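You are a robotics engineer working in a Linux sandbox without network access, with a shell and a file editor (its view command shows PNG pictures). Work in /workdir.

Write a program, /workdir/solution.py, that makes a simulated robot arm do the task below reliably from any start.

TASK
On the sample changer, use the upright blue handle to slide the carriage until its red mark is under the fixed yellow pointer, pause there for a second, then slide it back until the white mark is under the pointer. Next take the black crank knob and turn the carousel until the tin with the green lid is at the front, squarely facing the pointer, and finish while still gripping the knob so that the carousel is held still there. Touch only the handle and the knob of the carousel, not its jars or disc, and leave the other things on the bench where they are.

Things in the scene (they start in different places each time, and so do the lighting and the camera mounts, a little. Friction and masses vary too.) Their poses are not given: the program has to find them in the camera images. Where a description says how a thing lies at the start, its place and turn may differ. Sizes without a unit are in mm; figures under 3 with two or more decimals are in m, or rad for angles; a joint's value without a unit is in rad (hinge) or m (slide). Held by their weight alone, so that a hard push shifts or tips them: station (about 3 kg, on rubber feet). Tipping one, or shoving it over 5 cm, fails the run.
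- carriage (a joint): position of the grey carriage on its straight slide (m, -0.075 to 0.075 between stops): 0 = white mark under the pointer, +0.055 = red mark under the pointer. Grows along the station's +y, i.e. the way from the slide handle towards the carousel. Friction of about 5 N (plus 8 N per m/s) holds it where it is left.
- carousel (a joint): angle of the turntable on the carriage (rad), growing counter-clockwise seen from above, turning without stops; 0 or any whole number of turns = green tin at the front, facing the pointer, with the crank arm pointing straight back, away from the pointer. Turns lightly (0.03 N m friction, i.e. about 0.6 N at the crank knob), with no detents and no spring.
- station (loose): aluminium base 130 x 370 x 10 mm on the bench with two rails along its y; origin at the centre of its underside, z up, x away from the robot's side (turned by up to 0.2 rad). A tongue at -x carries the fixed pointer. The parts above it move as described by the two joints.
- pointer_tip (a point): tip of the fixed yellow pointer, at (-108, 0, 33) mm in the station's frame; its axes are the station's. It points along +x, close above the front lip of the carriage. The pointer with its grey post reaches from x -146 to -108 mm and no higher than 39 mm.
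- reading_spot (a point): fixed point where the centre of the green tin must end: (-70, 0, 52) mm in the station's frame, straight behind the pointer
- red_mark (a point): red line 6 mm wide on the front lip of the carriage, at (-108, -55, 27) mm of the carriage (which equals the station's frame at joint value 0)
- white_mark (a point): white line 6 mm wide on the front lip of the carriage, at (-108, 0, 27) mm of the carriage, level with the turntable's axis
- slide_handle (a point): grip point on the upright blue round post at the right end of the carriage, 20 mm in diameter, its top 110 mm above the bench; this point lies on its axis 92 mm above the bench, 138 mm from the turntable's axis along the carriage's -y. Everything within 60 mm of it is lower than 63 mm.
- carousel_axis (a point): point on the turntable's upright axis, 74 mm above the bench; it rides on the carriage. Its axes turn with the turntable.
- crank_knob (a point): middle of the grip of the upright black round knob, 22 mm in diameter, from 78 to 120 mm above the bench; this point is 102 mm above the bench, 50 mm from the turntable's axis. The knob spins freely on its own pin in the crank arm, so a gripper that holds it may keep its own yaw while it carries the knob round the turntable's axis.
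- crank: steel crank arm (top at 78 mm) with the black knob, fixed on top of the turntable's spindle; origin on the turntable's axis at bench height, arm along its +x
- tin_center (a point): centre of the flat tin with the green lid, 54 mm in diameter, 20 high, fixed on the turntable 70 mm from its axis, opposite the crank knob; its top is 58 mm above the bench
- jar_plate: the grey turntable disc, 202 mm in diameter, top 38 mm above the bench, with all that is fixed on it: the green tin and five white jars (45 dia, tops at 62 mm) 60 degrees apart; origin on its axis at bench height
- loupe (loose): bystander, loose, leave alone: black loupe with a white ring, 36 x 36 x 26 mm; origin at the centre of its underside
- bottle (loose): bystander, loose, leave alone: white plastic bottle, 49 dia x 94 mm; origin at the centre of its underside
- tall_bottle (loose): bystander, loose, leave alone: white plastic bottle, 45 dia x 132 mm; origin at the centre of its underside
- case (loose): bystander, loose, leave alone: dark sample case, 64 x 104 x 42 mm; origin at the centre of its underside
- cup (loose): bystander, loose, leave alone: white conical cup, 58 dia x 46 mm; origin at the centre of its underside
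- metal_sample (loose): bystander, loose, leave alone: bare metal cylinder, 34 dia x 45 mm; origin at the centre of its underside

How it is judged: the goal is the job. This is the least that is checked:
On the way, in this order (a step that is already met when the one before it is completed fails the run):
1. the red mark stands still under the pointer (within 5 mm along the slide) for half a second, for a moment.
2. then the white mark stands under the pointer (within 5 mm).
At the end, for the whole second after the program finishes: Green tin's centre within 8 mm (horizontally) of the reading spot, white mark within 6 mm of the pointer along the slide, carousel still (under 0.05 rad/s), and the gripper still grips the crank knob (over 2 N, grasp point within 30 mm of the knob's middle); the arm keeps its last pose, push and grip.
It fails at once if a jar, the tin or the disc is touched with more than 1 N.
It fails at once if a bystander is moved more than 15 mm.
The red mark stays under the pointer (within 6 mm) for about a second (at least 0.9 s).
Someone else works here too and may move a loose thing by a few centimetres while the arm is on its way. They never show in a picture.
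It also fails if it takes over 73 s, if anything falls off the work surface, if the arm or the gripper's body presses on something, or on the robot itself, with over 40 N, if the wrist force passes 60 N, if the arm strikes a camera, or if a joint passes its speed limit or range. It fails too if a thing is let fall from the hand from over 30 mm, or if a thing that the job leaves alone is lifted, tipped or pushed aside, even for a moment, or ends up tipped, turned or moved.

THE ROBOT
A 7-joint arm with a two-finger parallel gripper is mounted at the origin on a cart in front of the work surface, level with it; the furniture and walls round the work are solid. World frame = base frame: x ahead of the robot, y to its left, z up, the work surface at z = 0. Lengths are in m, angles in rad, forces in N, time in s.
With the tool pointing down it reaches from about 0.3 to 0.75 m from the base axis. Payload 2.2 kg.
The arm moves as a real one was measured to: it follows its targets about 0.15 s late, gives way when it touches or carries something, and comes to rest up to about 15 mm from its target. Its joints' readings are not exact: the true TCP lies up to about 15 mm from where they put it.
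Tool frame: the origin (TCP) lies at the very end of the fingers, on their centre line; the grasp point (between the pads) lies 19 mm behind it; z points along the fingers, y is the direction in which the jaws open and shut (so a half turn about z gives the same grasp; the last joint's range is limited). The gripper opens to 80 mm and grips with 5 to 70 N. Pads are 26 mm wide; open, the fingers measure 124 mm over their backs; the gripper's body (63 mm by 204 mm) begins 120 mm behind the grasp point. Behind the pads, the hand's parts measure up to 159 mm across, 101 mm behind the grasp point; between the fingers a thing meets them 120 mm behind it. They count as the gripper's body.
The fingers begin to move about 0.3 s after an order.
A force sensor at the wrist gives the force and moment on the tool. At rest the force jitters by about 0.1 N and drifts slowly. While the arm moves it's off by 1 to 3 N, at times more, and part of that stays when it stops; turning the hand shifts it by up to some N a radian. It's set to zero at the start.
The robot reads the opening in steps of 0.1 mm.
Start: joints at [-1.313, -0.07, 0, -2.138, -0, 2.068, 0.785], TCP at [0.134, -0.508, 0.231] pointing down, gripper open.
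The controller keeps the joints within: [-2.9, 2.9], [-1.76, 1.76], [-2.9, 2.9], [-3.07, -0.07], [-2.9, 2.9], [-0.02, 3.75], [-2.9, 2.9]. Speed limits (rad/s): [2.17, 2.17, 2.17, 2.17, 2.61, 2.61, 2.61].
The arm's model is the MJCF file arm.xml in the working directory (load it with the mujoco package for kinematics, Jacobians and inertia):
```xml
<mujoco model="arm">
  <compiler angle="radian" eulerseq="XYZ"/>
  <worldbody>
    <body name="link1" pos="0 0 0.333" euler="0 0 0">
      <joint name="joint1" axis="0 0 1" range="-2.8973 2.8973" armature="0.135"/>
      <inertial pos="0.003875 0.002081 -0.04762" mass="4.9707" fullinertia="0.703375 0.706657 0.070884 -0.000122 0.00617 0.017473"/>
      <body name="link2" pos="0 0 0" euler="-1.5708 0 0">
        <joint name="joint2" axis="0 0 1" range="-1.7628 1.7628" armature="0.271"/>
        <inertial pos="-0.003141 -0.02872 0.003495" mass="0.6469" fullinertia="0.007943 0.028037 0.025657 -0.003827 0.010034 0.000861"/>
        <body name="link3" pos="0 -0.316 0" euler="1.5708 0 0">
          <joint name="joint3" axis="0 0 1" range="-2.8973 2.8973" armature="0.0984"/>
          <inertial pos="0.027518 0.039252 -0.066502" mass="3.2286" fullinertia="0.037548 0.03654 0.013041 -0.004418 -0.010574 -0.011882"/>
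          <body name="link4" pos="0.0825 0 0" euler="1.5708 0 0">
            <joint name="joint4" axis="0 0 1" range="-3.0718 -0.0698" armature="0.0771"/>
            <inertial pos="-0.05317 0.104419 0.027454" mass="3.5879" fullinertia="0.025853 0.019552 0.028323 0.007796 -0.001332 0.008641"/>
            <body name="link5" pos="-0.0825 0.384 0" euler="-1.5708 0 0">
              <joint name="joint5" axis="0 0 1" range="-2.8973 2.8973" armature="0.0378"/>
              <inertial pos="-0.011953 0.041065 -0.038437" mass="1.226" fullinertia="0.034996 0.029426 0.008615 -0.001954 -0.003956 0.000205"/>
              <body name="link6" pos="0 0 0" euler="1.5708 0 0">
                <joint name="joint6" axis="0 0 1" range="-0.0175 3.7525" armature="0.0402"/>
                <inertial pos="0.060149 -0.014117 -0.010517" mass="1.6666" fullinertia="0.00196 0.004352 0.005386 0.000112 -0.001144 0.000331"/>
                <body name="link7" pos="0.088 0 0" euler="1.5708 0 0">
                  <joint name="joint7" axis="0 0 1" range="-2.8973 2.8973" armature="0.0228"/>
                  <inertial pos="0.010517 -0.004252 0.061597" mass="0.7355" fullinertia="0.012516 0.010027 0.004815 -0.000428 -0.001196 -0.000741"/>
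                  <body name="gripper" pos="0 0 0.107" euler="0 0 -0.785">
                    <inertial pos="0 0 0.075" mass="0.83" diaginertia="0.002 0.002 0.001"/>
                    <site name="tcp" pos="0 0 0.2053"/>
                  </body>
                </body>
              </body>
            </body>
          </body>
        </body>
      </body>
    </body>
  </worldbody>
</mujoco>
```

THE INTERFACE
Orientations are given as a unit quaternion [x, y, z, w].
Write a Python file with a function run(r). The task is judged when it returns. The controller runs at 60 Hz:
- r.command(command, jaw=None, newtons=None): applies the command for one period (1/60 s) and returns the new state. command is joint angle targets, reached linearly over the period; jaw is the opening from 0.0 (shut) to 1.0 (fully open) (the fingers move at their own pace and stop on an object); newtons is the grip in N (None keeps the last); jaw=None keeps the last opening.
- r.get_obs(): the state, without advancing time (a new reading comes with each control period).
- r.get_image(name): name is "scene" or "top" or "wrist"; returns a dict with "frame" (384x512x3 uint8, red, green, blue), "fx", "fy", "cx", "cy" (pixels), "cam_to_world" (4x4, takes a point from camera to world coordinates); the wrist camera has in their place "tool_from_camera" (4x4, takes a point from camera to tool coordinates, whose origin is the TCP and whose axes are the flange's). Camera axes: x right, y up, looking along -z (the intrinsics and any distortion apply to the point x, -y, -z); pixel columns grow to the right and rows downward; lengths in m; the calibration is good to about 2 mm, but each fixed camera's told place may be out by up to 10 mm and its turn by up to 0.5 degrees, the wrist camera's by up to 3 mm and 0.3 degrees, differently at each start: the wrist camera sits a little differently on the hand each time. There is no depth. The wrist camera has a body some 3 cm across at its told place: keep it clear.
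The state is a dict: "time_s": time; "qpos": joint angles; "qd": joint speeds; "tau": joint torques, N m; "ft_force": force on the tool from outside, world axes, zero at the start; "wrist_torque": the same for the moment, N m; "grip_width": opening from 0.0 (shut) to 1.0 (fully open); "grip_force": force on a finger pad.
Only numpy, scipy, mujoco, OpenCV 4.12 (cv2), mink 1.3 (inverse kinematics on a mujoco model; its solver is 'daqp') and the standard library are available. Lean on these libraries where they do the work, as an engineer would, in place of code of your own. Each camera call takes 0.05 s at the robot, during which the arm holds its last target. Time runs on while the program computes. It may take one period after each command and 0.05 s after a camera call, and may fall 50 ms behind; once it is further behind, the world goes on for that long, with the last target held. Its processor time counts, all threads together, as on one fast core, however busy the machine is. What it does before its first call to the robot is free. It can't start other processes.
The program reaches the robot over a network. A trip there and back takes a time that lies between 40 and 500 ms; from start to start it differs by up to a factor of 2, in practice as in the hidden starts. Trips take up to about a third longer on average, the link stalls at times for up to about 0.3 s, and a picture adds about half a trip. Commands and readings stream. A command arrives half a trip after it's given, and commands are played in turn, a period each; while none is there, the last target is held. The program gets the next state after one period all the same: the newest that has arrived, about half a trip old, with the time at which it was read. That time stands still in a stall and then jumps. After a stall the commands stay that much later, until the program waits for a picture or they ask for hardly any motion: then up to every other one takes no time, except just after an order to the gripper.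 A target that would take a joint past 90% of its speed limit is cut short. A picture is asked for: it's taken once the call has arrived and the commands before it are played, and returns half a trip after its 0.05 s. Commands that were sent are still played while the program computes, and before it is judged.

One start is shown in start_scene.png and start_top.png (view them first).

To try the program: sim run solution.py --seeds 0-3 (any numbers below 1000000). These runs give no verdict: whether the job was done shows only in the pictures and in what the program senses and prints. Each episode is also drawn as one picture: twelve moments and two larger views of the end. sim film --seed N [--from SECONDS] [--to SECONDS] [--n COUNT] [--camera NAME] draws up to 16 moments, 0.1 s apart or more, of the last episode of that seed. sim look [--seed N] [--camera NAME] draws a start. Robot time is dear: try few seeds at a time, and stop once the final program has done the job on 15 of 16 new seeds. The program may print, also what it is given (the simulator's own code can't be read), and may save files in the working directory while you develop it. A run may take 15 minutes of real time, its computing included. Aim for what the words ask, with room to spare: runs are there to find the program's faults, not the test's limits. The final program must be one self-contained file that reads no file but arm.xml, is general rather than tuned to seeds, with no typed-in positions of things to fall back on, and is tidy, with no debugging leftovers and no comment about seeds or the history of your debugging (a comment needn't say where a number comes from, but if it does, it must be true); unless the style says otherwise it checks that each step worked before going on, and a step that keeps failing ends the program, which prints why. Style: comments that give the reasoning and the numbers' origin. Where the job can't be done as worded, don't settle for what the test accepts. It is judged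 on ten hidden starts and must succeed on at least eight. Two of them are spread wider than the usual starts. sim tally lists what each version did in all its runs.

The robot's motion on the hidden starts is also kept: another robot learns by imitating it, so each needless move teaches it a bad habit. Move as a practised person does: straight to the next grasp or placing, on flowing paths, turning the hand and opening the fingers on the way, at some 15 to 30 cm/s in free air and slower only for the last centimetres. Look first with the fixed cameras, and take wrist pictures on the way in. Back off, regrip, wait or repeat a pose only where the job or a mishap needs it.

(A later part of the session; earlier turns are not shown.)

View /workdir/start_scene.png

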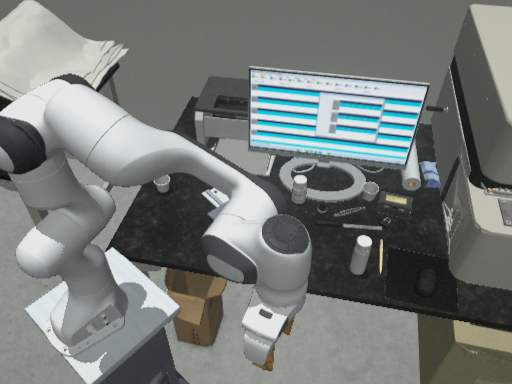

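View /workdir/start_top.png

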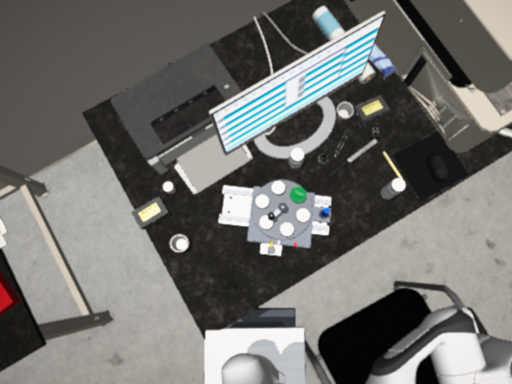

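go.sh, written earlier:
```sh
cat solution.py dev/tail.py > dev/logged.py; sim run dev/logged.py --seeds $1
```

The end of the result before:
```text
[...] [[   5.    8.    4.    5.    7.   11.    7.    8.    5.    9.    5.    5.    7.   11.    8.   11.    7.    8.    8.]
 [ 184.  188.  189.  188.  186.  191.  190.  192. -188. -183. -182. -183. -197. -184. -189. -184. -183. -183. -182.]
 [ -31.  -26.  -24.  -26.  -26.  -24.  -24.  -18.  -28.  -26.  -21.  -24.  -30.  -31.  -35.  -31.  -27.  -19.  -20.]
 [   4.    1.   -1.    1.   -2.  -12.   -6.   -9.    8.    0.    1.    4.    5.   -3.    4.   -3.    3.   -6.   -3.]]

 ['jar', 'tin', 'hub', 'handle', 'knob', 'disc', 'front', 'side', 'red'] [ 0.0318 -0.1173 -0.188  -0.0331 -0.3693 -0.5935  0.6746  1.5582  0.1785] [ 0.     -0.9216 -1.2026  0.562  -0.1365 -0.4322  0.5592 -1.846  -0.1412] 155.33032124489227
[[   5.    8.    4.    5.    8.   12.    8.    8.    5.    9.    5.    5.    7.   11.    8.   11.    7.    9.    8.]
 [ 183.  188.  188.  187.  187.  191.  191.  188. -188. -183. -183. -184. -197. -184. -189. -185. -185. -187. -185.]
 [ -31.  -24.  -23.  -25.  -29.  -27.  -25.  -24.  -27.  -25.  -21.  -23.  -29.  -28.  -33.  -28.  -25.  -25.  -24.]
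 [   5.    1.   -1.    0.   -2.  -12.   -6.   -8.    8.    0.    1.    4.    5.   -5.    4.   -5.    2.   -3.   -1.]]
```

```bash
cd /workdir; PYTHONPATH=dev python - <<'E'
from ed import *
rep("-0.114, 0.1035, 0.026","-0.115, 0.105, 0.026")
rep("measured in rectified wrist pictures","measured in wrist pictures")
rep("# apparent only: it absorbs the camera's own tilt error","# apparent only: the hand's tilt as the joints misread it")
rep("""            # Any sideways correction is made early, while still above the post.
            goal = place_of(self.station)
""","""            # The bench is level, so the way to the post is freed of the apparent tilt.
            # Any sideways correction is made early, while still above the post.
            hand = arm.position()
            goal = hand + (place_of(self.station) - hand) @ self.station.lean
""")
rep("""    @property
    def rotation(self):
        return Rotation.from_rotvec([*self.tilt, 0]).as_matrix() @ about_z(self.yaw)""","""    @property
    def lean(self):
        return Rotation.from_rotvec([*self.tilt, 0]).as_matrix()

    @property
    def rotation(self):
        return self.lean @ about_z(self.yaw)""")
E
sh dev/go.sh 0-3
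```

```text
seed 0: ran (16.63 s)
  peaks (forces smoothed over 0.04 s; joint_speed as a share of its limit): {'wrist_N': 7.4, 'joint_speed': 0.51}
  printed:
      3.0 base [ 516.5 -158.6    4.7] yaw -0.188 turn -1.128 slide -25.2 tilt [-24.6   8.4] [0.84] post-hand [-11.9  -2.9 -75. ] aim-hand [ 1.3 -0.1 -0.1] F [-1.9 -3.8 -0.1] w 56.0 g 0
      4.2 base [ 518.  -155.8    4.8] yaw -0.184 turn -1.128 slide -25.2 tilt [-28.7   7.6] [0.89] post-hand [ 1.4 -1.7  1. ] aim-hand [ 0.7 -0.3  0.1] F [-1.8 -3.6 -0.1] w 56.0 g 0
      6.9 base [ 519.9 -154.9    4.5] yaw -0.183 turn -1.129 slide 53.8 tilt [-27.4   6.1] [0.76] post-hand [ 1.4 -1.3  0.7] aim-hand [-1.1  2.3  0.3] F [-1.7 -9.  -0.8] w 17.3 g 30
      9.6 base [ 518.6 -156.2    4.6] yaw -0.184 turn -1.129 slide 1.5 tilt [-28.6   6.6] [0.72] post-hand [ 1.5 -1.2  0.8] aim-hand [ 0.7 -1.7 -0.2] F [-1.3  1.5  0. ] w 17.3 g 30
     11.5 base [ 518.5 -159.6    6.6] yaw -0.189 turn -1.129 slide 1.1 tilt [-33.8  10.9] [0.86] post-hand [ -2.5  -2.2 -65.3] aim-hand [ 0.9  0.1 -1.7] F [-2.1 -3.6 -0.2] w 56.0 g 0
     12.6 base [ 519.8 -156.8    6.7] yaw -0.185 turn -1.129 slide 1.1 tilt [-32.8   9.3] [0.87] post-hand [ 0.4 -0.8  0.3] aim-hand [ 0.3 -0.5  0.2] F [-2.1 -3.4  0.1] w 56.0 g 0
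     13.6 base [ 519.7 -156.8    6.4] yaw -0.184 turn -1.122 slide 1.1 tilt [-30.8   9.9] [0.85] post-hand [ 0.5 -1.3  0.1] aim-hand [ 0.4 -0.6  0.3] F [-2.8 -2.1  2.1] w 18.7 g 30
     15.3 base [ 521.2 -156.4    7.7] yaw -0.182 turn -0.008 slide 1.4 tilt [-19.3  -2.6] [0.78] post-hand [-0.6 -1.  -0.1] aim-hand [-0.6  1.5 -0.4] F [-2.9 -4.2  0.3] w 18.7 g 30
    Done: white mark 1.4 mm from the pointer, tin 2.0 mm from the reading spot.
seed 1: ran (19.19 s, 0.07 s of it while the program computed)
  peaks (forces smoothed over 0.04 s; joint_speed as a share of its limit): {'wrist_N': 7.23, 'joint_speed': 0.5}
  printed:
      3.4 base [ 506.7 -131.     4.7] yaw 0.184 turn 2.764 slide -51.4 tilt [-25.2   8.8] [0.15, 0.84] post-hand [-26.1  -6.2 -75. ] aim-hand [ 1.  -0.1  0.1] F [-1.6  2.3  0.2] w 56.0 g 0
      4.7 base [ 507.6 -128.5    4.6] yaw 0.186 turn 2.765 slide -51.4 tilt [-27.3   6.3] [0.92] post-hand [ 0.4 -1.4  1.2] aim-hand [ 1.  -0.4  0.4] F [-1.5  2.3  0.1] w 56.0 g 0
      7.7 base [ 509.6 -126.6    3.8] yaw 0.189 turn 2.764 slide 53.8 tilt [-25.8   3. ] [0.78] post-hand [0.4 1.5 1. ] aim-hand [-2.3  1.2  0.8] F [ 1.2 -2.4 -1.1] w 17.3 g 30
     10.6 base [ 508.6 -128.     4.3] yaw 0.189 turn 2.763 slide 1.5 tilt [-23.    7.6] [0.76] post-hand [0.3 1.3 0.6] aim-hand [ 1.6 -2.1 -0.5] F [-2.9  7.5  0.7] w 17.3 g 30
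     12.9 base [ 510.6 -129.8    7. ] yaw 0.185 turn 2.767 slide 1.5 tilt [-27.2   0.3] [0.8] post-hand [ -1.4  -3.1 -65.4] aim-hand [ 1.9 -0.2 -0.8] F [-1.3  2.5  0.1] w 56.0 g 0
     14.0 base [ 511.7 -126.1    6.9] yaw 0.190 turn 2.766 slide 1.5 tilt [-23.8  -2. ] [0.86] post-hand [ 1.7 -1.4 -0.1] aim-hand [0.7 0.3 0.1] F [-1.3  2.6  0.2] w 56.0 g 0
     15.0 base [ 511.7 -126.     6.8] yaw 0.190 turn 2.770 slide 1.5 tilt [-24.9  -3.1] [0.8] post-hand [ 1.8  1.5 -0.7] aim-hand [-2.1  0.6 -0.3] F [-0.6  2.4  2.4] w 18.9 g 30
     17.9 base [ 511.7 -127.8    7.2] yaw 0.191 turn 0.038 slide 1.3 tilt [-22.2  -5.3] [0.78] post-hand [ 1.5  1.9 -1.1] aim-hand [ 0.4 -1.2 -1.3] F [-1.5  3.3  1.1] w 18.9 g 30
    Done: white mark 1.3 mm from the pointer, tin 1.4 mm from the reading spot.
seed 2: ran (20.08 s, 0.06 s of it while the program computed)
  peaks (forces smoothed over 0.04 s; joint_speed as a share of its limit): {'wrist_N': 7.35, 'joint_speed': 0.5}; upsets: ['station was moved 19 mm at 3.8 s']
  printed:
      3.1 base [ 539.4 -149.2    3.5] yaw -0.162 turn -2.027 slide -36.3 tilt [-23.4   4. ] [0.86] post-hand [-16.1   0.2 -76.3] aim-hand [ 0.7  0.1 -0. ] F [-0.9  0.4 -0. ] w 56.0 g 0
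      4.3 base [ 556.8 -155.1    3.8] yaw -0.157 turn -2.029 slide -36.3 tilt [-23.7   3.2] [0.18, 0.89] post-hand [ -3.6 -19.5   0.4] aim-hand [ 0.1 -0.1 -0.4] F [-0.5  0.5  0.6] w 56.0 g 0
    The handle is not between the fingers; approaching again.
      5.6 base [ 556.4 -159.2    4. ] yaw -0.163 turn -2.027 slide -36.3 tilt [-26.5   1.9] [0.87] post-hand [ -4.   -0.3 -78.4] aim-hand [ 1.  -0.3  0.8] F [-0.9  0.7  0.3] w 56.0 g 0
      6.8 base [ 556.8 -155.6    3.7] yaw -0.159 turn -2.027 slide -36.3 tilt [-26.7   1.2] [0.88] post-hand [ 1.2 -1.3 -0.1] aim-hand [ 0.7 -0.5  0. ] F [-0.7  0.4  0.1] w 56.0 g 0
      9.8 base [ 558.8 -154.     3.6] yaw -0.156 turn -2.029 slide 53.6 tilt [-22.9  -3.7] [0.85] post-hand [ 1.2 -1.1 -0.5] aim-hand [-1.1  2.   0.4] F [-0.8 -4.6 -0.5] w 17.3 g 30
     12.4 base [ 557.5 -155.6    3.7] yaw -0.157 turn -2.029 slide 1.5 tilt [-24.9  -0.6] [0.76] post-hand [ 1.3 -1.  -0.3] aim-hand [ 0.6 -1.8 -0.2] F [-0.2  5.7  0.3] w 17.3 g 30
     14.3 base [ 557.9 -158.6    5.5] yaw -0.161 turn -2.028 slide 1.0 tilt [-31.6   0.8] [0.81] post-hand [ -1.7  -2.  -63.8] aim-hand [1.  0.4 0.2] F [-0.6  0.5 -0.1] w 56.0 g 0
     15.4 base [ 558.7 -155.4    5.5] yaw -0.157 turn -2.029 slide 0.8 tilt [-31.8   0.8] [0.73] post-hand [ 1.3 -0.8  0.4] aim-hand [0.3 0.  0.3] F [-0.9  0.7  0.1] w 56.0 g 0
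     16.3 base [ 558.6 -155.4    5.6] yaw -0.157 turn -2.025 slide 0.9 tilt [-32.6   0.7] [0.83] post-hand [ 1.3 -0.9  0.5] aim-hand [ 0.3 -0.   0.4] F [-1.3  0.5  0.7] w 18.9 g 30
     18.8 base [ 559.5 -155.9    6.4] yaw -0.157 turn 0.016 slide 1.2 tilt [-25.2  -6.1] [0.76] post-hand [ 0.8 -0.7 -0.3] aim-hand [-0.4  1.5 -0.8] F [-2.3  0.1  2.2] w 18.9 g 30
    Done: white mark 1.2 mm from the pointer, tin 0.1 mm from the reading spot.
seed 3: ran (19.39 s, 0.06 s of it while the program computed)
  peaks (forces smoothed over 0.04 s; joint_speed as a share of its limit): {'wrist_N': 7.48, 'joint_speed': 0.51}; upsets: ['station was moved 25 mm at 2.3 s']
  printed:
      3.2 base [500.1 -67.3   3.9] yaw 0.036 turn 2.811 slide -64.1 tilt [-24.9  10.5] [0.39, 0.9] post-hand [ 19.3  10.3 -75.7] aim-hand [ 0.9 -0.   0. ] F [-0.8 -0.8 -0.3] w 56.0 g 0
      4.6 base [501.7 -64.1   4.7] yaw 0.040 turn 2.812 slide -64.1 tilt [-27.6   5.4] [0.89] post-hand [ 1.9 -2.3  1.3] aim-hand [1.2 0.3 0.6] F [-0.8 -0.6  0.2] w 56.0 g 0
      7.8 base [504.2 -63.4   4.2] yaw 0.042 turn 2.812 slide 54.8 tilt [-24.1   2.3] [0.82] post-hand [ 2.  -0.6  0.8] aim-hand [-2.1  1.9  0.6] F [ 1.2 -6.  -1.8] w 17.3 g 30
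     10.6 base [503.  -64.6   4.7] yaw 0.043 turn 2.810 slide 1.5 tilt [-19.8   7.5] [0.72] post-hand [ 2.  -1.   0.3] aim-hand [ 1.1 -1.7 -0.3] F [-1.5  4.6 -0.2] w 17.3 g 30
     12.8 base [505.5 -67.2   7.8] yaw 0.038 turn 2.814 slide 1.5 tilt [-24.2  -1. ] [0.79] post-hand [ -1.2  -3.6 -65.2] aim-hand [ 1.7  0.2 -0.9] F [-0.7 -0.7 -0.3] w 56.0 g 0
     14.0 base [506.4 -63.5   7.7] yaw 0.042 turn 2.815 slide 1.5 tilt [-21.1  -4. ] [0.86] post-hand [ 1.7 -0.7 -0.1] aim-hand [ 0.5 -0.   0.1] F [-0.9 -0.5 -0. ] w 56.0 g 0
     15.2 base [506.4 -63.6   7.6] yaw 0.042 turn 2.815 slide 1.5 tilt [-23.   -2.5] [0.75] post-hand [ 1.8 -0.6 -0.2] aim-hand [0.3 0.  0. ] F [-0.6 -0.8 -0.5] w 18.9 g 30
     18.1 base [506.3 -64.6   7.8] yaw 0.045 turn 0.036 slide 0.9 tilt [-19.8  -6.3] [0.71] post-hand [ 1.8 -0.3 -0.6] aim-hand [ 0.4 -1.1 -1.2] F [-1.   0.2  0.6] w 18.9 g 30
    Done: white mark 0.9 mm from the pointer, tin 1.6 mm from the reading spot.
seed 0 drawn, picture: /workdir/pics/film_10_0.png
seed 1 drawn, picture: /workdir/pics/film_10_1.png
seed 2 drawn, picture: /workdir/pics/film_10_2.png
seed 3 drawn, picture: /workdir/pics/film_10_3.png
4 run
```

```bash
cd /workdir; PYTHONPATH=dev python - <<'E'
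from ed import *
between("JAW_READY = ","GRIP_NEWTONS =","")
rep("self.jaw = JAW_READY","self.jaw = 1.0  # wide open leaves most room should the station be moved")
rep("SLIDE_PUSH = 4.0 ","SLIDE_PUSH = 4.5 ")
rep("BUMP_NEWTONS = ","SLIDE_GIVE = 0.001     # measured: the carriage ends this far behind the joint readings\nBUMP_NEWTONS = ")
rep("arm.creep_to(start + travel, direction)","arm.creep_to(start + travel + SLIDE_GIVE * direction, direction)")
rep("""            direction = travel / np.linalg.norm(travel)
""","""            direction = np.sign(value - station.slide) * station.rail
""")
between("    def look(self","    def grasp_handle",'''    def look(self, need_pointer=False):
        """Update the station from one wrist picture; False if it doesn't show enough."""
        picture = self.arm.wrist_picture()
        station = picture.locate(self.station)
        if station is None:
            return False
        slide = picture.read_slide(station)
        self.station = station if slide is None else replace(station, slide=slide)
        return slide is not None or not need_pointer

    def inspect(self, what, need_pointer):
        if not any(self.look(need_pointer) for _ in range(TRIES)):
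            raise StepFailed(f"the wrist camera can't confirm where the {what} is")

''')
between("    def grasp(self, name","    def slide_to",'''    def grasp(self, name, place_of, radius, hand_yaw):
        """Grip an upright post from above; place_of(station) is its grasp point."""
        height = HOVER_Z
        for _ in range(TRIES):
            self.hover(place_of, height, hand_yaw)
            if not self.look():
                print("The station is not in view; looking from higher up.")
                height += 0.05
            elif not (self.descend(place_of, hand_yaw) and self.centre(place_of, radius)):
                print(f"The {name} is not between the fingers; approaching again.")
            elif not self.arm.close(radius):
                print(f"The fingers missed the {name}; approaching again.")
                self.arm.release()
            else:
                return
        raise StepFailed(f"could not grip the {name}")

    def hover(self, place_of, height, hand_yaw):
        arm = self.arm
        above = np.r_[place_of(self.station)[:2], self.station.origin[2] + height]
        # From low down the path starts upwards, to clear both posts.
        rise = np.r_[arm.aim[:2], above[2]]
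        via = [rise, (rise + above) / 2] if arm.aim[2] < above[2] - 0.02 else []
        arm.follow(bezier(arm.aim, *via, above), 0.20, yaw=self.station.yaw + hand_yaw)

    def descend(self, place_of, hand_yaw):
        arm = self.arm
        # The bench is level, so the way to the post is freed of the apparent tilt.
        hand = arm.position()
        goal = hand + (place_of(self.station) - hand) @ self.station.lean
        # Any sideways correction is made early, while still above the post.
        over = np.r_[goal[:2], arm.aim[2] - 0.01]
        return arm.follow(bezier(arm.aim, over, over, goal), 0.12,
                          yaw=self.station.yaw + hand_yaw, guarded=True)

    def centre(self, place_of, radius):
        """Check that the post is between the pads: the station may have been moved
        during the descent. A side step does as long as no finger is in the way."""
        arm = self.arm
        for _ in range(TRIES):
            if not self.look():
                return False
            offset = place_of(self.station) - arm.position()
            # Within 6 mm the post is well inside the 26 mm pads, and the arm gives
            # way as they close.
            if np.linalg.norm(offset) < 0.006:
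                return True
            if abs(offset @ heading(arm.yaw + np.pi / 2)) > arm.opening() / 2 - radius:
                return False
            arm.follow(bezier(arm.aim, arm.aim + offset), 0.08)
        return False

''')
between("            self.station = replace(station, origin=station.origin + moved","        raise StepFailed(f\"the {name} mark",'''            self.station = replace(station, origin=station.origin + moved * station.rail)
            self.inspect(f"{name} mark", need_pointer=arm.holds(HANDLE_RADIUS))
            if not arm.holds(HANDLE_RADIUS):
                print("The handle slipped; gripping it again.")
                arm.release()
                self.grasp_handle()
            elif abs(self.station.slide - value) < MARK_TOLERANCE:
                return
''')
rep("""            self.look()
            if not arm.holds(KNOB""","""            self.inspect("tin", need_pointer=False)  # the tin itself may hide the pointer
            if not arm.holds(KNOB""")
rep("""            self.look()  # closing on the knob may have turned the carousel a little
""","")
rep("""# 1.5 mm inside the limits
""","""# 1.5 mm inside the limits
                self.arm.settle()
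""")
rep("    def holds(",'''    def settle(self):
        """Return once the hand is slower than 1 mm/s; 2.5 mm/s at the knob is allowed."""
        for _ in range(15):
            place, read_at = self.position(), self.state["time_s"]
            self.wait(0.2)
            if np.linalg.norm(self.position() - place) < 0.001 * (self.state["time_s"] - read_at):
                return
        raise StepFailed("the hand does not come to rest")

    def holds(''')
rep("TIN_TOLERANCE = 0.003 ","TIN_TOLERANCE = 0.0035")
E
python - <<'E'
s=open('/workdir/dev/tail.py').read()
s=s.replace("def look(s,**k):","def look(s,*k):").replace("try:lk(s,**k)","try:return lk(s,*k)")
s=s.replace("    try:_run(P())\n","""    try:
        _run(P());a=A[0];p=a.position()
        for _ in range(60):a.state=r.command(log[-1][0])
        print('drift in 1 s: %.2f mm, grip %.0f'%(1e3*np.linalg.norm(a.position()-p),a.state['grip_force']))
""")
open('/workdir/dev/tail.py','w').write(s)
E
cat > dev/stress.py <<'E'
import sys;sys.path[:0]=['.','dev']
from vis import *
from dataclasses import replace
from collections import Counter
rng=np.random.default_rng(0);C=Counter();T=[]
for f in sorted(glob.glob('dev/run_*.pkl'))[int(sys.argv[1]):]:
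    log,ims,looks=pickle.load(open(f,'rb'))
    for j,(i,g,t) in enumerate(looks):
        p=wp(*ims[i][1:3]);t=S.Station(**t)
        for kind in ('move','move','turn','small','far'):
            if kind=='move':g=replace(t,origin=t.origin+rng.uniform(-1,1,3)*[.06,.06,.012],yaw=t.yaw+rng.uniform(-.2,.2),turn=t.turn+rng.uniform(-.06,.06))
            if kind=='small':g=replace(t,origin=t.origin+rng.uniform(-1,1,3)*[.025,.025,.012],yaw=t.yaw+rng.uniform(-.06,.06),turn=t.turn+rng.uniform(-.08,.08))
            if kind=='turn':g=replace(t,turn=t.turn+rng.uniform(-.35,.35))
            if kind=='far':g=replace(t,origin=t.origin+.13*S.heading(rng.uniform(0,6.3)))
            t0=time.process_time();s=p.locate(g);T.append(time.process_time()-t0)
            r='none' if s is None else 'ok' if np.linalg.norm(s.origin-t.origin)<.004 and abs(s.yaw-t.yaw)<.015 and abs(s.turn-t.turn)<.02 else 'BAD'
            C[kind,r]+=1
            if r=='BAD':print(kind,j,s.origin-t.origin,round(s.yaw-t.yaw,3),round(s.turn-t.turn,3),round(p.refine(s)[1],2))
            elif r=='none' and kind!='far':print('none',kind,j,g.origin-t.origin,round(g.yaw-t.yaw,3),round(g.turn-t.turn,3))
print(C,max(T))
E
python dev/stress.py 2; sh dev/go.sh 4-7
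```

```text
Counter({('move', 'ok'): 68, ('turn', 'ok'): 34, ('small', 'ok'): 34, ('far', 'none'): 34}) 0.3449021440000002
seed 4: ran (20.62 s)
  peaks (forces smoothed over 0.04 s; joint_speed as a share of its limit): {'wrist_N': 7.43, 'joint_speed': 0.48}
  printed:
      3.0 base [ 545.7 -140.     1.3] yaw -0.161 turn 2.536 slide -35.9 tilt [-21.    7.3] [0.83] post-hand [-11.5 -17.  -78.7] aim-hand [ 0.8  0.  -0. ] F [1.8 0.7 0. ] w 80.0 g 0
      4.5 base [ 546.8 -137.4    1.1] yaw -0.159 turn 2.537 slide -35.9 tilt [-26.8   6.8] [0.9] post-hand [ 1.8 -1.1  0.6] aim-hand [ 0.7 -0.  -0.1] F [2.1 0.6 0.2] w 80.0 g 0
      7.6 base [ 549.  -136.     1.2] yaw -0.156 turn 2.534 slide 54.5 tilt [-22.1   3.8] [0.76] post-hand [ 1.7 -0.7  0.3] aim-hand [-1.4  1.6  0.4] F [ 1.9 -4.6 -0.6] w 17.3 g 30
     10.3 base [ 547.7 -137.4    1.1] yaw -0.158 turn 2.536 slide 0.3 tilt [-26.4   4.4] [0.71] post-hand [ 1.9 -0.4  0.6] aim-hand [ 0.9 -1.3 -0.2] F [2.  5.9 0.1] w 17.3 g 30
     12.5 base [ 550.8 -139.9    5.4] yaw -0.159 turn 2.537 slide 0.4 tilt [-26.9  -2. ] [0.81] post-hand [ -0.7  -4.1 -64.3] aim-hand [ 1.1  0.1 -0.4] F [2.  0.4 0.2] w 80.0 g 0
     13.6 base [ 551.8 -136.4    5.5] yaw -0.156 turn 2.536 slide 0.4 tilt [-22.8  -3.5] [0.89] post-hand [ 1.7 -0.7  0.3] aim-hand [0.4 0.1 0.1] F [1.8 0.6 0. ] w 80.0 g 0
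     17.1 base [ 551.  -138.1    4.8] yaw -0.154 turn 0.050 slide 0.0 tilt [-22.4  -6.1] [0.69] post-hand [ 1.5 -0.3 -0.2] aim-hand [ 0.5 -1.1 -1.2] F [1.6 1.3 1.2] w 18.9 g 30
     17.9 base [ 550.7 -138.4    4.6] yaw -0.154 turn 0.006 slide 0.2 tilt [-21.2  -6.7] [0.64] post-hand [ 1.4 -0.2 -0.4] aim-hand [ 0.  -1.2 -0. ] F [ 3.5  1.2 -1. ] w 18.9 g 30
    Done: white mark 0.2 mm from the pointer, tin 0.2 mm from the reading spot.
    drift in 1 s: 0.01 mm, grip 30
seed 5: ran (20.37 s)
  peaks (forces smoothed over 0.04 s; joint_speed as a share of its limit): {'wrist_N': 7.38, 'joint_speed': 0.51}
  printed:
      3.4 base [ 522.2 -113.7    2.2] yaw -0.084 turn 2.569 slide -64.8 tilt [-18.4   8.4] [0.85] post-hand [ -8.9  -9.  -78.3] aim-hand [ 1. -0. -0.] F [ 0.1 -1.9 -0. ] w 80.0 g 0
      4.6 base [ 523.5 -111.1    2.2] yaw -0.083 turn 2.571 slide -64.8 tilt [-22.9   6. ] [0.93] post-hand [ 1.5 -1.5  1.3] aim-hand [ 1.  -0.3  0.6] F [ 0.3 -1.7 -0. ] w 80.0 g 0
      8.0 base [ 526.  -108.7    1.8] yaw -0.077 turn 2.566 slide 53.8 tilt [-16.2  -1.5] [0.83] post-hand [ 1.4 -1.5  0.5] aim-hand [-1.5  1.5  0.6] F [ 0.8 -7.  -1.3] w 17.3 g 30
     10.8 base [ 524.9 -110.6    1.7] yaw -0.083 turn 2.572 slide 0.7 tilt [-28.4  -0.4] [0.89] post-hand [ 1.8 -0.6  1.7] aim-hand [ 0.8 -1.4 -0.3] F [ 0.2  3.5 -0.1] w 17.3 g 30
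     13.0 base [ 527.5 -113.3    6. ] yaw -0.084 turn 2.571 slide 0.8 tilt [-25.4  -3.6] [0.83] post-hand [ -1.5  -4.2 -64.3] aim-hand [ 1.3  0.2 -0.7] F [ 0.1 -1.9  0. ] w 80.0 g 0
     14.1 base [ 528.3 -109.8    6. ] yaw -0.080 turn 2.571 slide 0.8 tilt [-21.9  -6.5] [0.85] post-hand [ 1.  -0.6  0.1] aim-hand [ 0.2 -0.7  0.1] F [ 0.1 -1.9  0.1] w 80.0 g 0
     17.6 base [ 527.3 -111.5    4.8] yaw -0.079 turn 0.035 slide 0.8 tilt [-21.1  -5. ] [0.76] post-hand [ 0.8 -0.9 -1. ] aim-hand [ 0.7 -1.1 -1.4] F [-0.4 -1.   0.9] w 18.9 g 30
    Done: white mark 0.8 mm from the pointer, tin 1.6 mm from the reading spot.
    drift in 1 s: 0.01 mm, grip 30
seed 6: ran (20.67 s)
  peaks (forces smoothed over 0.04 s; joint_speed as a share of its limit): {'wrist_N': 7.37, 'joint_speed': 0.5}
  printed:
      3.5 base [ 538.6 -128.4    5.5] yaw -0.046 turn -2.495 slide -15.9 tilt [-24.1   6.4] [0.84] post-hand [ -7.7  -5.4 -74.2] aim-hand [ 0.7  0.  -0. ] F [-1.4 -2.3 -0. ] w 80.0 g 0
      4.7 base [ 539.9 -125.4    6.1] yaw -0.043 turn -2.493 slide -16.0 tilt [-25.5   2.9] [0.87] post-hand [ 1.3 -1.7  1.2] aim-hand [ 0.9 -0.1  0.3] F [-1.6 -2.3  0. ] w 80.0 g 0
      7.6 base [ 541.4 -124.5    5.8] yaw -0.041 turn -2.493 slide 55.2 tilt [-24.9  -0. ] [0.74] post-hand [ 1.4 -1.2  1.1] aim-hand [-1.3  1.3  0.4] F [-0.6 -7.4 -0.7] w 17.3 g 30
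     10.4 base [ 540.3 -125.9    5.9] yaw -0.042 turn -2.494 slide 0.4 tilt [-27.    2.1] [0.74] post-hand [ 1.5 -1.2  1.2] aim-hand [ 1.  -1.2 -0.3] F [-1.8  3.   0.3] w 17.3 g 30
     12.7 base [ 541.3 -128.6    8. ] yaw -0.043 turn -2.495 slide 0.3 tilt [-30.4   0.5] [0.83] post-hand [ -1.4  -2.7 -64.3] aim-hand [ 1.4  0.2 -0.2] F [-1.5 -2.2  0.2] w 80.0 g 0
     13.8 base [ 542.5 -125.3    8.2] yaw -0.040 turn -2.495 slide 0.2 tilt [-29.   -2.7] [0.78] post-hand [ 1.6 -1.1  0.1] aim-hand [0.7 0.3 0.1] F [-1.4 -2.1  0.4] w 80.0 g 0
     17.9 base [ 543.  -126.     9.1] yaw -0.039 turn 0.025 slide 0.2 tilt [-23.   -3.5] [0.76] post-hand [ 1.2 -1.1 -0.5] aim-hand [-0.5  1.5 -1. ] F [-2.9 -2.7  2.6] w 18.7 g 30
    Done: white mark 0.2 mm from the pointer, tin 1.6 mm from the reading spot.
    drift in 1 s: 0.00 mm, grip 30
seed 7: ran (19.34 s)
  peaks (forces smoothed over 0.04 s; joint_speed as a share of its limit): {'wrist_N': 7.45, 'joint_speed': 0.47}
  printed:
      3.2 base [ 555.7 -115.2    4.1] yaw -0.105 turn -1.321 slide -52.1 tilt [-25.4   3.8] [0.85] post-hand [-12.2  -0.6 -75.3] aim-hand [ 0.6 -0.   0. ] F [-1.5 -0.5 -0.1] w 80.0 g 0
      4.4 base [ 556.6 -112.2    4.4] yaw -0.101 turn -1.320 slide -52.1 tilt [-29.7   2. ] [0.9] post-hand [ 2.  -1.9  1.2] aim-hand [1.1 0.2 0.1] F [-1.4 -0.6  0. ] w 80.0 g 0
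      7.7 base [ 559.  -111.     4.2] yaw -0.099 turn -1.320 slide 54.6 tilt [-29.6  -1.4] [0.76] post-hand [2.1 0.4 1.1] aim-hand [-1.9  1.4  0.5] F [-0.8 -5.6 -0.7] w 17.3 g 30
     10.4 base [ 557.9 -112.3    4.3] yaw -0.101 turn -1.319 slide 0.3 tilt [-32.7  -1.9] [0.69] post-hand [2.3 0.7 1.4] aim-hand [ 0.9 -1.3 -0.2] F [-1.8  4.8  0.2] w 17.3 g 30
     12.7 base [ 558.7 -115.7    6.2] yaw -0.104 turn -1.320 slide 0.1 tilt [-36.    1.8] [0.86] post-hand [ -2.5  -3.2 -63.3] aim-hand [ 1.3 -0.1  0.1] F [-1.6 -0.4  0. ] w 80.0 g 0
     13.8 base [ 559.4 -112.6    6.5] yaw -0.100 turn -1.321 slide -0.0 tilt [-37.1   2.1] [0.8] post-hand [ 0.7 -0.8  0.8] aim-hand [ 0.2 -0.5  0.4] F [-1.4 -0.4 -0.1] w 80.0 g 0
     16.6 base [ 560.9 -112.4    7.6] yaw -0.097 turn -0.009 slide 0.3 tilt [-24.5  -8.1] [0.76] post-hand [-0.4  0.5  0.1] aim-hand [-1.3  1.4 -0.5] F [-1.7 -1.1  0.5] w 18.7 g 30
    Done: white mark 0.3 mm from the pointer, tin 0.9 mm from the reading spot.
    drift in 1 s: 0.01 mm, grip 30
seed 4 drawn, picture: /workdir/pics/film_14_4.png
seed 5 drawn, picture: /workdir/pics/film_14_5.png
seed 6 drawn, picture: /workdir/pics/film_14_6.png
seed 7 drawn, picture: /workdir/pics/film_14_7.png
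4 run
```

```bash
cd /workdir; python dev/tr.py -1 3.0 11.5 8; PYTHONPATH=dev python - <<'E'
from ed import *
rep("""            arm.creep_to(arc(1.0), -np.sign(turn) * station.rail)
""","""            direction = -np.sign(turn) * station.rail
            arm.creep_to(arc(1.0) + CREEP_TOLERANCE * direction, direction)
""")
rep("short < 0.0005 or","short < CREEP_TOLERANCE or")
rep("TRIES = 4","CREEP_TOLERANCE = 0.0005\nTRIES = 4")
E
cat > dev/fault.py <<'E'

_find=Job.find;_desc=Job.descend;_slide=Job.slide_to
def find(s):
    _find(s);s.n=0;s.m=0;s.station=replace(s.station,origin=s.station.origin+[.03,-.07,0])
def descend(s,place_of,y):
    s.n+=1;a=s.arm;off={1:.042*heading(a.yaw+np.pi/2),2:.02*heading(a.yaw+np.pi/2)+.015*heading(a.yaw),3:.025*heading(a.yaw+2.5)}.get(s.n,0)
    ok=_desc(s,lambda t:place_of(t)+off,y);print('descend',s.n,ok);return ok
def slide_to(s,v,n):
    s.m+=1;_slide(s,v+(.007 if s.m==2 else 0),n)
Job.find=find;Job.descend=descend;Job.slide_to=slide_to
E
cat solution.py dev/fault.py dev/tail.py > dev/faulty.py; sim run dev/faulty.py --seeds 28; sim film --seed 7 --from 5 --to 18 --n 12 --camera wrist
```

View /workdir/pics/film_14_7.png

```text
3.07 aim [ 528.4 -271.6  175. ] cmd [ 527.4 -270.2  177.6] act [ 526.3 -272.5  175.3] 0.101 [-1.  -1.7  0. ] 80.0 0
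PIC 3.46 [ 527.6 -271.6  175. ] 0.002
3.48 aim [ 528.4 -271.6  175. ] cmd [ 527.7 -270.5  177.2] act [ 527.6 -271.6  175. ] 0.001 [-1.4 -2.2  0. ] 80.0 0
3.62 aim [ 529.5 -273.3  172.4] cmd [ 535.8 -277.7  168.2] act [ 527.6 -271.6  175. ] 0.002 [-1.4 -2.2  0. ] 80.0 0
3.73 aim [ 531.8 -276.9  162. ] cmd [ 538.4 -280.6  153.3] act [ 527.8 -271.7  174.2] 0.06 [-1.5 -2.1  0.6] 80.0 0
3.88 aim [ 532.5 -277.9  143.8] cmd [ 536.4 -280.   133.6] act [ 529.9 -274.   167. ] 0.21 [-1.2 -1.9  0.8] 80.0 0
4.03 aim [ 532.6 -278.1  123.9] cmd [ 536.1 -279.9  116.6] act [ 532.2 -277.7  150.7] 0.265 [-1.2 -2.6  0.6] 80.0 0
4.15 aim [ 532.7 -278.1  108.5] cmd [ 535.2 -279.4  106.5] act [ 532.4 -278.3  132.2] 0.358 [-0.8 -2.  -0.4] 80.0 0
4.29 aim [ 532.7 -278.1  101.5] cmd [ 534.3 -278.9  103.6] act [ 531.5 -277.8  112.1] 0.253 [-1.4 -1.5 -0.3] 80.0 0
4.41 aim [ 532.7 -278.1  100.7] cmd [ 534.5 -279.1  101.5] act [ 531.5 -277.8  102.7] 0.104 [-1.5 -1.8 -1. ] 80.0 0
PIC 4.68 [ 531.7 -278.   100.4] 0.001
4.74 aim [ 532.7 -278.1  100.7] cmd [ 534.6 -279.1  101.2] act [ 531.7 -277.9  100.4] 0.002 [-1.4 -2.2  0.1] 80.0 0
4.87 aim [ 532.7 -278.1  100.7] cmd [ 534.6 -279.1  101.2] act [ 531.7 -277.9  100.4] 0.002 [-1.4 -2.2  0.2] 80.0 0
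5.0 aim [ 532.7 -278.1  100.7] cmd [ 534.6 -279.1  101.2] act [ 531.7 -277.9  100.4] 0.002 [-1.4 -2.1  0. ] 80.0 0
5.13 aim [ 532.7 -278.1  100.7] cmd [ 534.6 -279.1  101.2] act [ 531.7 -278.   100.4] 0.001 [-1.4 -2.2  0. ] 77.3 0
5.26 aim [ 532.7 -278.1  100.7] cmd [ 534.6 -279.1  101.2] act [ 531.7 -277.9  100.4] 0.001 [-1.4 -2.2 -0. ] 66.1 0
5.41 aim [ 532.7 -278.1  100.7] cmd [ 534.6 -279.1  101.2] act [ 531.7 -277.9  100.4] 0.002 [-1.6 -2.1 -0. ] 51.2 0
5.54 aim [ 532.7 -278.1  100.7] cmd [ 534.6 -279.1  101.2] act [ 531.7 -277.9  100.4] 0.001 [-1.5 -2.2  0.1] 37.9 0
5.67 aim [ 532.7 -278.1  100.7] cmd [ 534.6 -279.1  101.2] act [ 531.7 -277.9  100.4] 0.002 [-1.4 -2.1  0.1] 24.7 0
5.8 aim [ 532.7 -278.   100.7] cmd [ 534.4 -275.4  101.1] act [ 532.3 -278.1  100.5] 0.011 [-1.6 -1.4  0.8] 17.3 30
5.94 aim [ 532.8 -275.5  100.7] cmd [ 532.3 -264.5  103.6] act [ 532.3 -278.1  100.5] 0.003 [-1.6 -1.5  0.8] 17.3 30
6.08 aim [ 533.1 -267.3  100.6] cmd [ 530.7 -251.7  105.3] act [ 532.4 -277.7  100.4] 0.014 [-3.  -6.3  2.4] 17.3 30
6.21 aim [ 533.6 -253.7  100.6] cmd [ 530.9 -236.8  105.2] act [ 532.6 -274.3  100.4] 0.11 [-2.3 -9.3  0.7] 17.3 30
6.33 aim [ 534.2 -237.6  100.6] cmd [ 531.6 -221.5  104.9] act [ 533.3 -262.4  100.4] 0.19 [-2.2 -8.7 -0.2] 17.3 30
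6.47 aim [ 534.8 -222.7  100.5] cmd [ 532.7 -209.   104.6] act [ 534.4 -244.7  100.3] 0.216 [-1.6 -8.2 -0.6] 17.3 30
6.6 aim [ 535.1 -212.2  100.5] cmd [ 533.6 -201.7  104.3] act [ 535.4 -227.9  100.2] 0.182 [-1.1 -8.1 -0.9] 17.3 30
6.74 aim [ 535.3 -207.7  100.5] cmd [ 534.2 -199.4  104.2] act [ 536.2 -214.9  100.1] 0.114 [-0.3 -6.4 -0.8] 17.3 30
6.87 aim [ 535.3 -207.1  100.5] cmd [ 534.2 -196.2  104.8] act [ 536.5 -209.1  100.1] 0.042 [-0.4 -6.6 -0.7] 17.3 30
7.01 aim [ 535.4 -206.4  100.5] cmd [ 534.4 -197.2  104.5] act [ 536.6 -208.   100.1] 0.002 [-0.6 -6.5 -0.6] 17.3 30
7.13 aim [ 535.4 -205.8  100.5] cmd [ 534.4 -196.7  104.5] act [ 536.6 -207.6  100.1] 0.005 [-0.6 -7.2 -0.6] 17.3 30
7.28 aim [ 535.4 -205.4  100.5] cmd [ 534.4 -196.3  104.5] act [ 536.6 -207.3  100.1] 0.005 [-0.6 -7.3 -0.6] 17.3 30
7.4 aim [ 535.4 -205.   100.5] cmd [ 534.4 -195.9  104.5] act [ 536.7 -206.9  100.1] 0.006 [-0.6 -7.2 -0.5] 17.3 30
PIC 7.62 [ 536.7 -206.2  100.1] 0.005
7.72 aim [ 535.4 -204.9  100.5] cmd [ 534.6 -200.7  104.8] act [ 536.7 -206.   100.1] 0.002 [-0.5 -7.2 -0.4] 17.3 30
7.84 aim [ 535.4 -204.9  100.5] cmd [ 534.6 -202.8  105. ] act [ 536.7 -206.   100.1] 0.002 [-0.9 -6.  -0.5] 17.3 30
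7.98 aim [ 535.4 -204.9  100.5] cmd [ 534.6 -203.4  105.1] act [ 536.7 -206.1  100.1] 0.001 [-0.8 -4.6 -0.5] 17.3 30
8.12 aim [ 535.4 -204.9  100.5] cmd [ 534.6 -203.6  105.1] act [ 536.7 -206.1  100.1] 0.002 [-0.8 -4.1 -0.6] 17.3 30
8.24 aim [ 535.4 -204.9  100.5] cmd [ 534.6 -203.6  105.1] act [ 536.7 -206.1  100.1] 0.001 [-0.8 -4.  -0.4] 17.3 30
8.38 aim [ 535.4 -204.9  100.5] cmd [ 534.6 -203.6  105.1] act [ 536.7 -206.1  100.1] 0.002 [-0.7 -4.  -0.5] 17.3 30
8.51 aim [ 535.4 -204.9  100.5] cmd [ 534.6 -203.6  105.1] act [ 536.7 -206.1  100.1] 0.001 [-0.8 -4.  -0.6] 17.3 30
8.65 aim [ 535.4 -204.9  100.5] cmd [ 534.7 -206.1  105.2] act [ 536.7 -206.1  100.1] 0.001 [-0.7 -3.9 -0.5] 17.3 30
8.78 aim [ 535.4 -207.3  100.5] cmd [ 536.8 -217.6  103.5] act [ 536.7 -206.1  100.1] 0.001 [-0.8 -4.  -0.4] 17.3 30
8.92 aim [ 535.2 -215.7  100.4] cmd [ 535.3 -229.6  102.2] act [ 536.6 -206.5  100.1] 0.007 [ 0.8  1.7 -0.7] 17.3 30
9.04 aim [ 535.  -229.3  100.3] cmd [ 535.5 -244.1  102.2] act [ 536.6 -209.1  100.2] 0.098 [-1.3  5.2  1.4] 17.3 30
9.18 aim [ 534.8 -244.   100.2] cmd [ 535.2 -257.1  102.6] act [ 535.7 -222.5  100.3] 0.203 [-0.5  4.2  0. ] 17.3 30
9.32 aim [ 534.6 -255.4  100.2] cmd [ 534.5 -265.3  103.1] act [ 534.7 -239.6  100.3] 0.197 [-0.4  3.3  0.4] 17.3 30
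9.44 aim [ 534.5 -260.6  100.1] cmd [ 533.7 -267.7  103.4] act [ 533.9 -252.7  100.4] 0.128 [-1.4  2.8  0.1] 17.3 30
9.57 aim [ 534.4 -261.4  100.1] cmd [ 533.6 -270.9  102.6] act [ 533.5 -259.8  100.4] 0.042 [-2.   2.3  0.3] 17.3 30
9.7 aim [ 534.4 -262.   100.1] cmd [ 533.5 -269.9  103. ] act [ 533.5 -260.8  100.4] 0.005 [-1.9  2.2  0.3] 17.3 30
9.81 aim [ 534.4 -262.3  100.1] cmd [ 533.5 -269.6  103.2] act [ 533.4 -261.   100.4] 0.002 [-1.7  3.   0.5] 17.3 30
9.97 aim [ 534.4 -262.6  100.1] cmd [ 533.5 -270.6  103. ] act [ 533.4 -261.   100.4] 0.002 [-1.7  3.2  0.3] 17.3 30
10.12 aim [ 534.4 -263.   100.1] cmd [ 533.5 -271.   103. ] act [ 533.4 -261.2  100.4] 0.004 [-1.8  3.2  0.4] 17.3 30
10.24 aim [ 534.4 -263.4  100.1] cmd [ 533.5 -271.4  103. ] act [ 533.4 -261.6  100.4] 0.008 [-1.6  3.1  0.5] 17.3 30
PIC 10.43 [ 533.3 -262.3  100.4] 0.006
10.48 aim [ 534.4 -263.5  100.1] cmd [ 533.4 -265.7  102.6] act [ 533.3 -262.4  100.5] 0.004 [-1.7  3.2  0.4] 17.3 30
10.68 aim [ 534.4 -263.5  100.1] cmd [ 533.4 -263.8  102.4] act [ 533.3 -262.5  100.5] 0.001 [-1.4  2.6  0.4] 17.3 30
10.81 aim [ 534.4 -263.5  100.1] cmd [ 533.4 -263.3  102.4] act [ 533.3 -262.4  100.4] 0.001 [-1.5  1.2  0.3] 17.3 30
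10.95 aim [ 534.4 -263.5  100.1] cmd [ 533.4 -263.2  102.4] act [ 533.4 -263.   100.4] 0.015 [-1.6 -2.1  0.1] 27.2 0
11.08 aim [ 534.4 -263.5  100.2] cmd [ 533.3 -263.   103.1] act [ 533.6 -263.4  100.4] 0.003 [-1.4 -1.9  0.1] 40.2 0
11.22 aim [ 534.3 -263.5  104.3] cmd [ 529.3 -260.8  118.2] act [ 533.6 -263.4  100.3] 0.001 [-1.5 -2.   0.1] 53.5 0
11.35 aim [ 533.9 -262.2  120. ] cmd [ 525.4 -255.7  142.2] act [ 534.  -263.6  100.7] 0.039 [-1.6 -1.7 -0.4] 66.7 0
11.47 aim [ 531.4 -254.   146.6] cmd [ 516.7 -237.9  169.5] act [ 535.  -264.1  106.6] 0.221 [-1.7 -2.2 -0.9] 77.5 0
seed 28: ran (36.82 s, 0.07 s of it while the program computed)
  peaks (forces smoothed over 0.04 s; joint_speed as a share of its limit): {'wrist_N': 24.76, 'joint_speed': 0.52}
  printed:
      3.4 base [524.4 -67.4   2.2] yaw 0.186 turn 2.347 slide -63.9 tilt [-24.    8.6] [0.14, 0.98] post-hand [ 51.9  20.4 -77.5] aim-hand [ 0.9 -0.1  0.3] F [-0.5  0.4  0. ] w 80.0 g 0
    descend 1 False
    The handle is not between the fingers; approaching again.
      5.7 base [525.5 -68.2   2.8] yaw 0.185 turn 2.351 slide -63.9 tilt [-22.7   4.9] [0.9] post-hand [ -1.6  -0.5 -78.4] aim-hand [ 0.  -0.6  1.1] F [-0.4  0.4  0.4] w 80.0 g 0
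    descend 2 True
      7.0 base [526.3 -64.9   3.6] yaw 0.192 turn 2.351 slide -63.9 tilt [-18.7   2.5] [0.92] post-hand [-13.5 -22.9   0.5] aim-hand [1.3 0.4 0.4] F [-0.5  0.4  0.4] w 80.0 g 0
      8.0 base [526.3 -65.5   3.3] yaw 0.190 turn 2.352 slide -63.9 tilt [-22.9   2.4] [0.97] post-hand [-0.1  1.4  0.3] aim-hand [0.4 0.5 0.4] F [-0.6  0.6  0.2] w 80.0 g 0
     11.5 base [528.  -62.5   2.8] yaw 0.193 turn 2.351 slide 53.9 tilt [-17.9   1. ] [0.78] post-hand [-0.3  0.6  0.1] aim-hand [-2.2  1.   0.9] F [ 2.4 -4.2 -1. ] w 17.3 g 30
     14.3 base [527.3 -64.    3.2] yaw 0.193 turn 2.350 slide 7.5 tilt [-16.1   4.7] [0.71] post-hand [-0.3  0.4 -0.2] aim-hand [ 1.1 -1.  -0.4] F [-1.6  5.5  0.5] w 17.3 g 30
     16.6 base [530.9 -65.4   6.2] yaw 0.189 turn 2.352 slide 7.4 tilt [-19.2  -7. ] [0.82] post-hand [ -0.7  -4.  -65.6] aim-hand [ 1.6  0.3 -0.7] F [-0.3  0.2  0.1] w 80.0 g 0
    descend 3 True
     17.9 base [530.9 -62.1   5.8] yaw 0.194 turn 2.351 slide 7.5 tilt [-15.3  -9.8] [0.79] post-hand [ 22.5 -16.1  -0.8] aim-hand [ 1.3  0.8 -0.7] F [-0.4  0.2  0.3] w 80.0 g 0
     18.9 base [531.4 -62.1   6.2] yaw 0.192 turn 2.353 slide 7.5 tilt [-16.2  -9.8] [0.88] post-hand [-1.1  0.7  0.8] aim-hand [ 0.  -0.4 -0.2] F [-0.5  0.2  0. ] w 80.0 g 0
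     22.6 base [531.  -63.7   5.4] yaw 0.196 turn 0.022 slide 7.3 tilt [-12.  -12.1] [0.73] post-hand [-1.4  1.1  0.2] aim-hand [ 0.9 -1.  -1.2] F [-1.2  1.1  1.1] w 18.9 g 30
    The carriage moved during the turn; setting the white mark again.
     24.8 base [526.8 -66.6   2.4] yaw 0.188 turn 0.017 slide 6.6 tilt [-19.7  -3.2] [0.86] post-hand [ -2.7   4.2 -82.9] aim-hand [ 0.5 -0.1  0.4] F [-0.4  0.4  0.2] w 80.0 g 0
    descend 4 True
     26.1 base [527.6 -63.8   2.5] yaw 0.190 turn 0.017 slide 6.6 tilt [-26.8  -3.8] [0.79] post-hand [ 1.6 -2.6  1.2] aim-hand [ 1.1 -0.   0.1] F [-0.5  0.3  0.1] w 80.0 g 0
     28.4 base [527.6 -64.5   2.7] yaw 0.189 turn 0.018 slide -0.4 tilt [-27.3  -4.6] [0.76] post-hand [1.6 1.2 1.2] aim-hand [ 0.4 -1.4 -0.2] F [-1.3  5.4  0.2] w 17.3 g 30
     30.7 base [530.4 -66.6   5.9] yaw 0.188 turn 0.016 slide -0.4 tilt [-23.4 -10.6] [0.87] post-hand [ -2.7  -3.4 -62.5] aim-hand [ 1.1 -0.1  1.1] F [-0.4  0.1  0.1] w 80.0 g 0
    descend 5 True
     31.9 base [532.1 -70.8   6.1] yaw 0.191 turn 0.017 slide 6.7 tilt [-20.6 -12.2] [0.88] post-hand [ 0.  -1.2  0.7] aim-hand [ 0.4 -1.2  0.3] F [-0.3  0.2  0.3] w 80.0 g 0
     34.2 base [530.7 -64.1   5.4] yaw 0.194 turn -0.013 slide -0.3 tilt [-15.9 -11. ] [0.71] post-hand [ 0.   1.1 -0.3] aim-hand [ 0.1 -1.1 -0.1] F [-1.1  1.   0.5] w 18.9 g 30
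    Done: white mark 0.3 mm from the pointer, tin 0.6 mm from the reading spot.
    drift in 1 s: 0.01 mm, grip 30
seed 28 drawn, picture: /workdir/pics/film_15_28.png
1 run
picture: /workdir/pics/part_0_7.png
```

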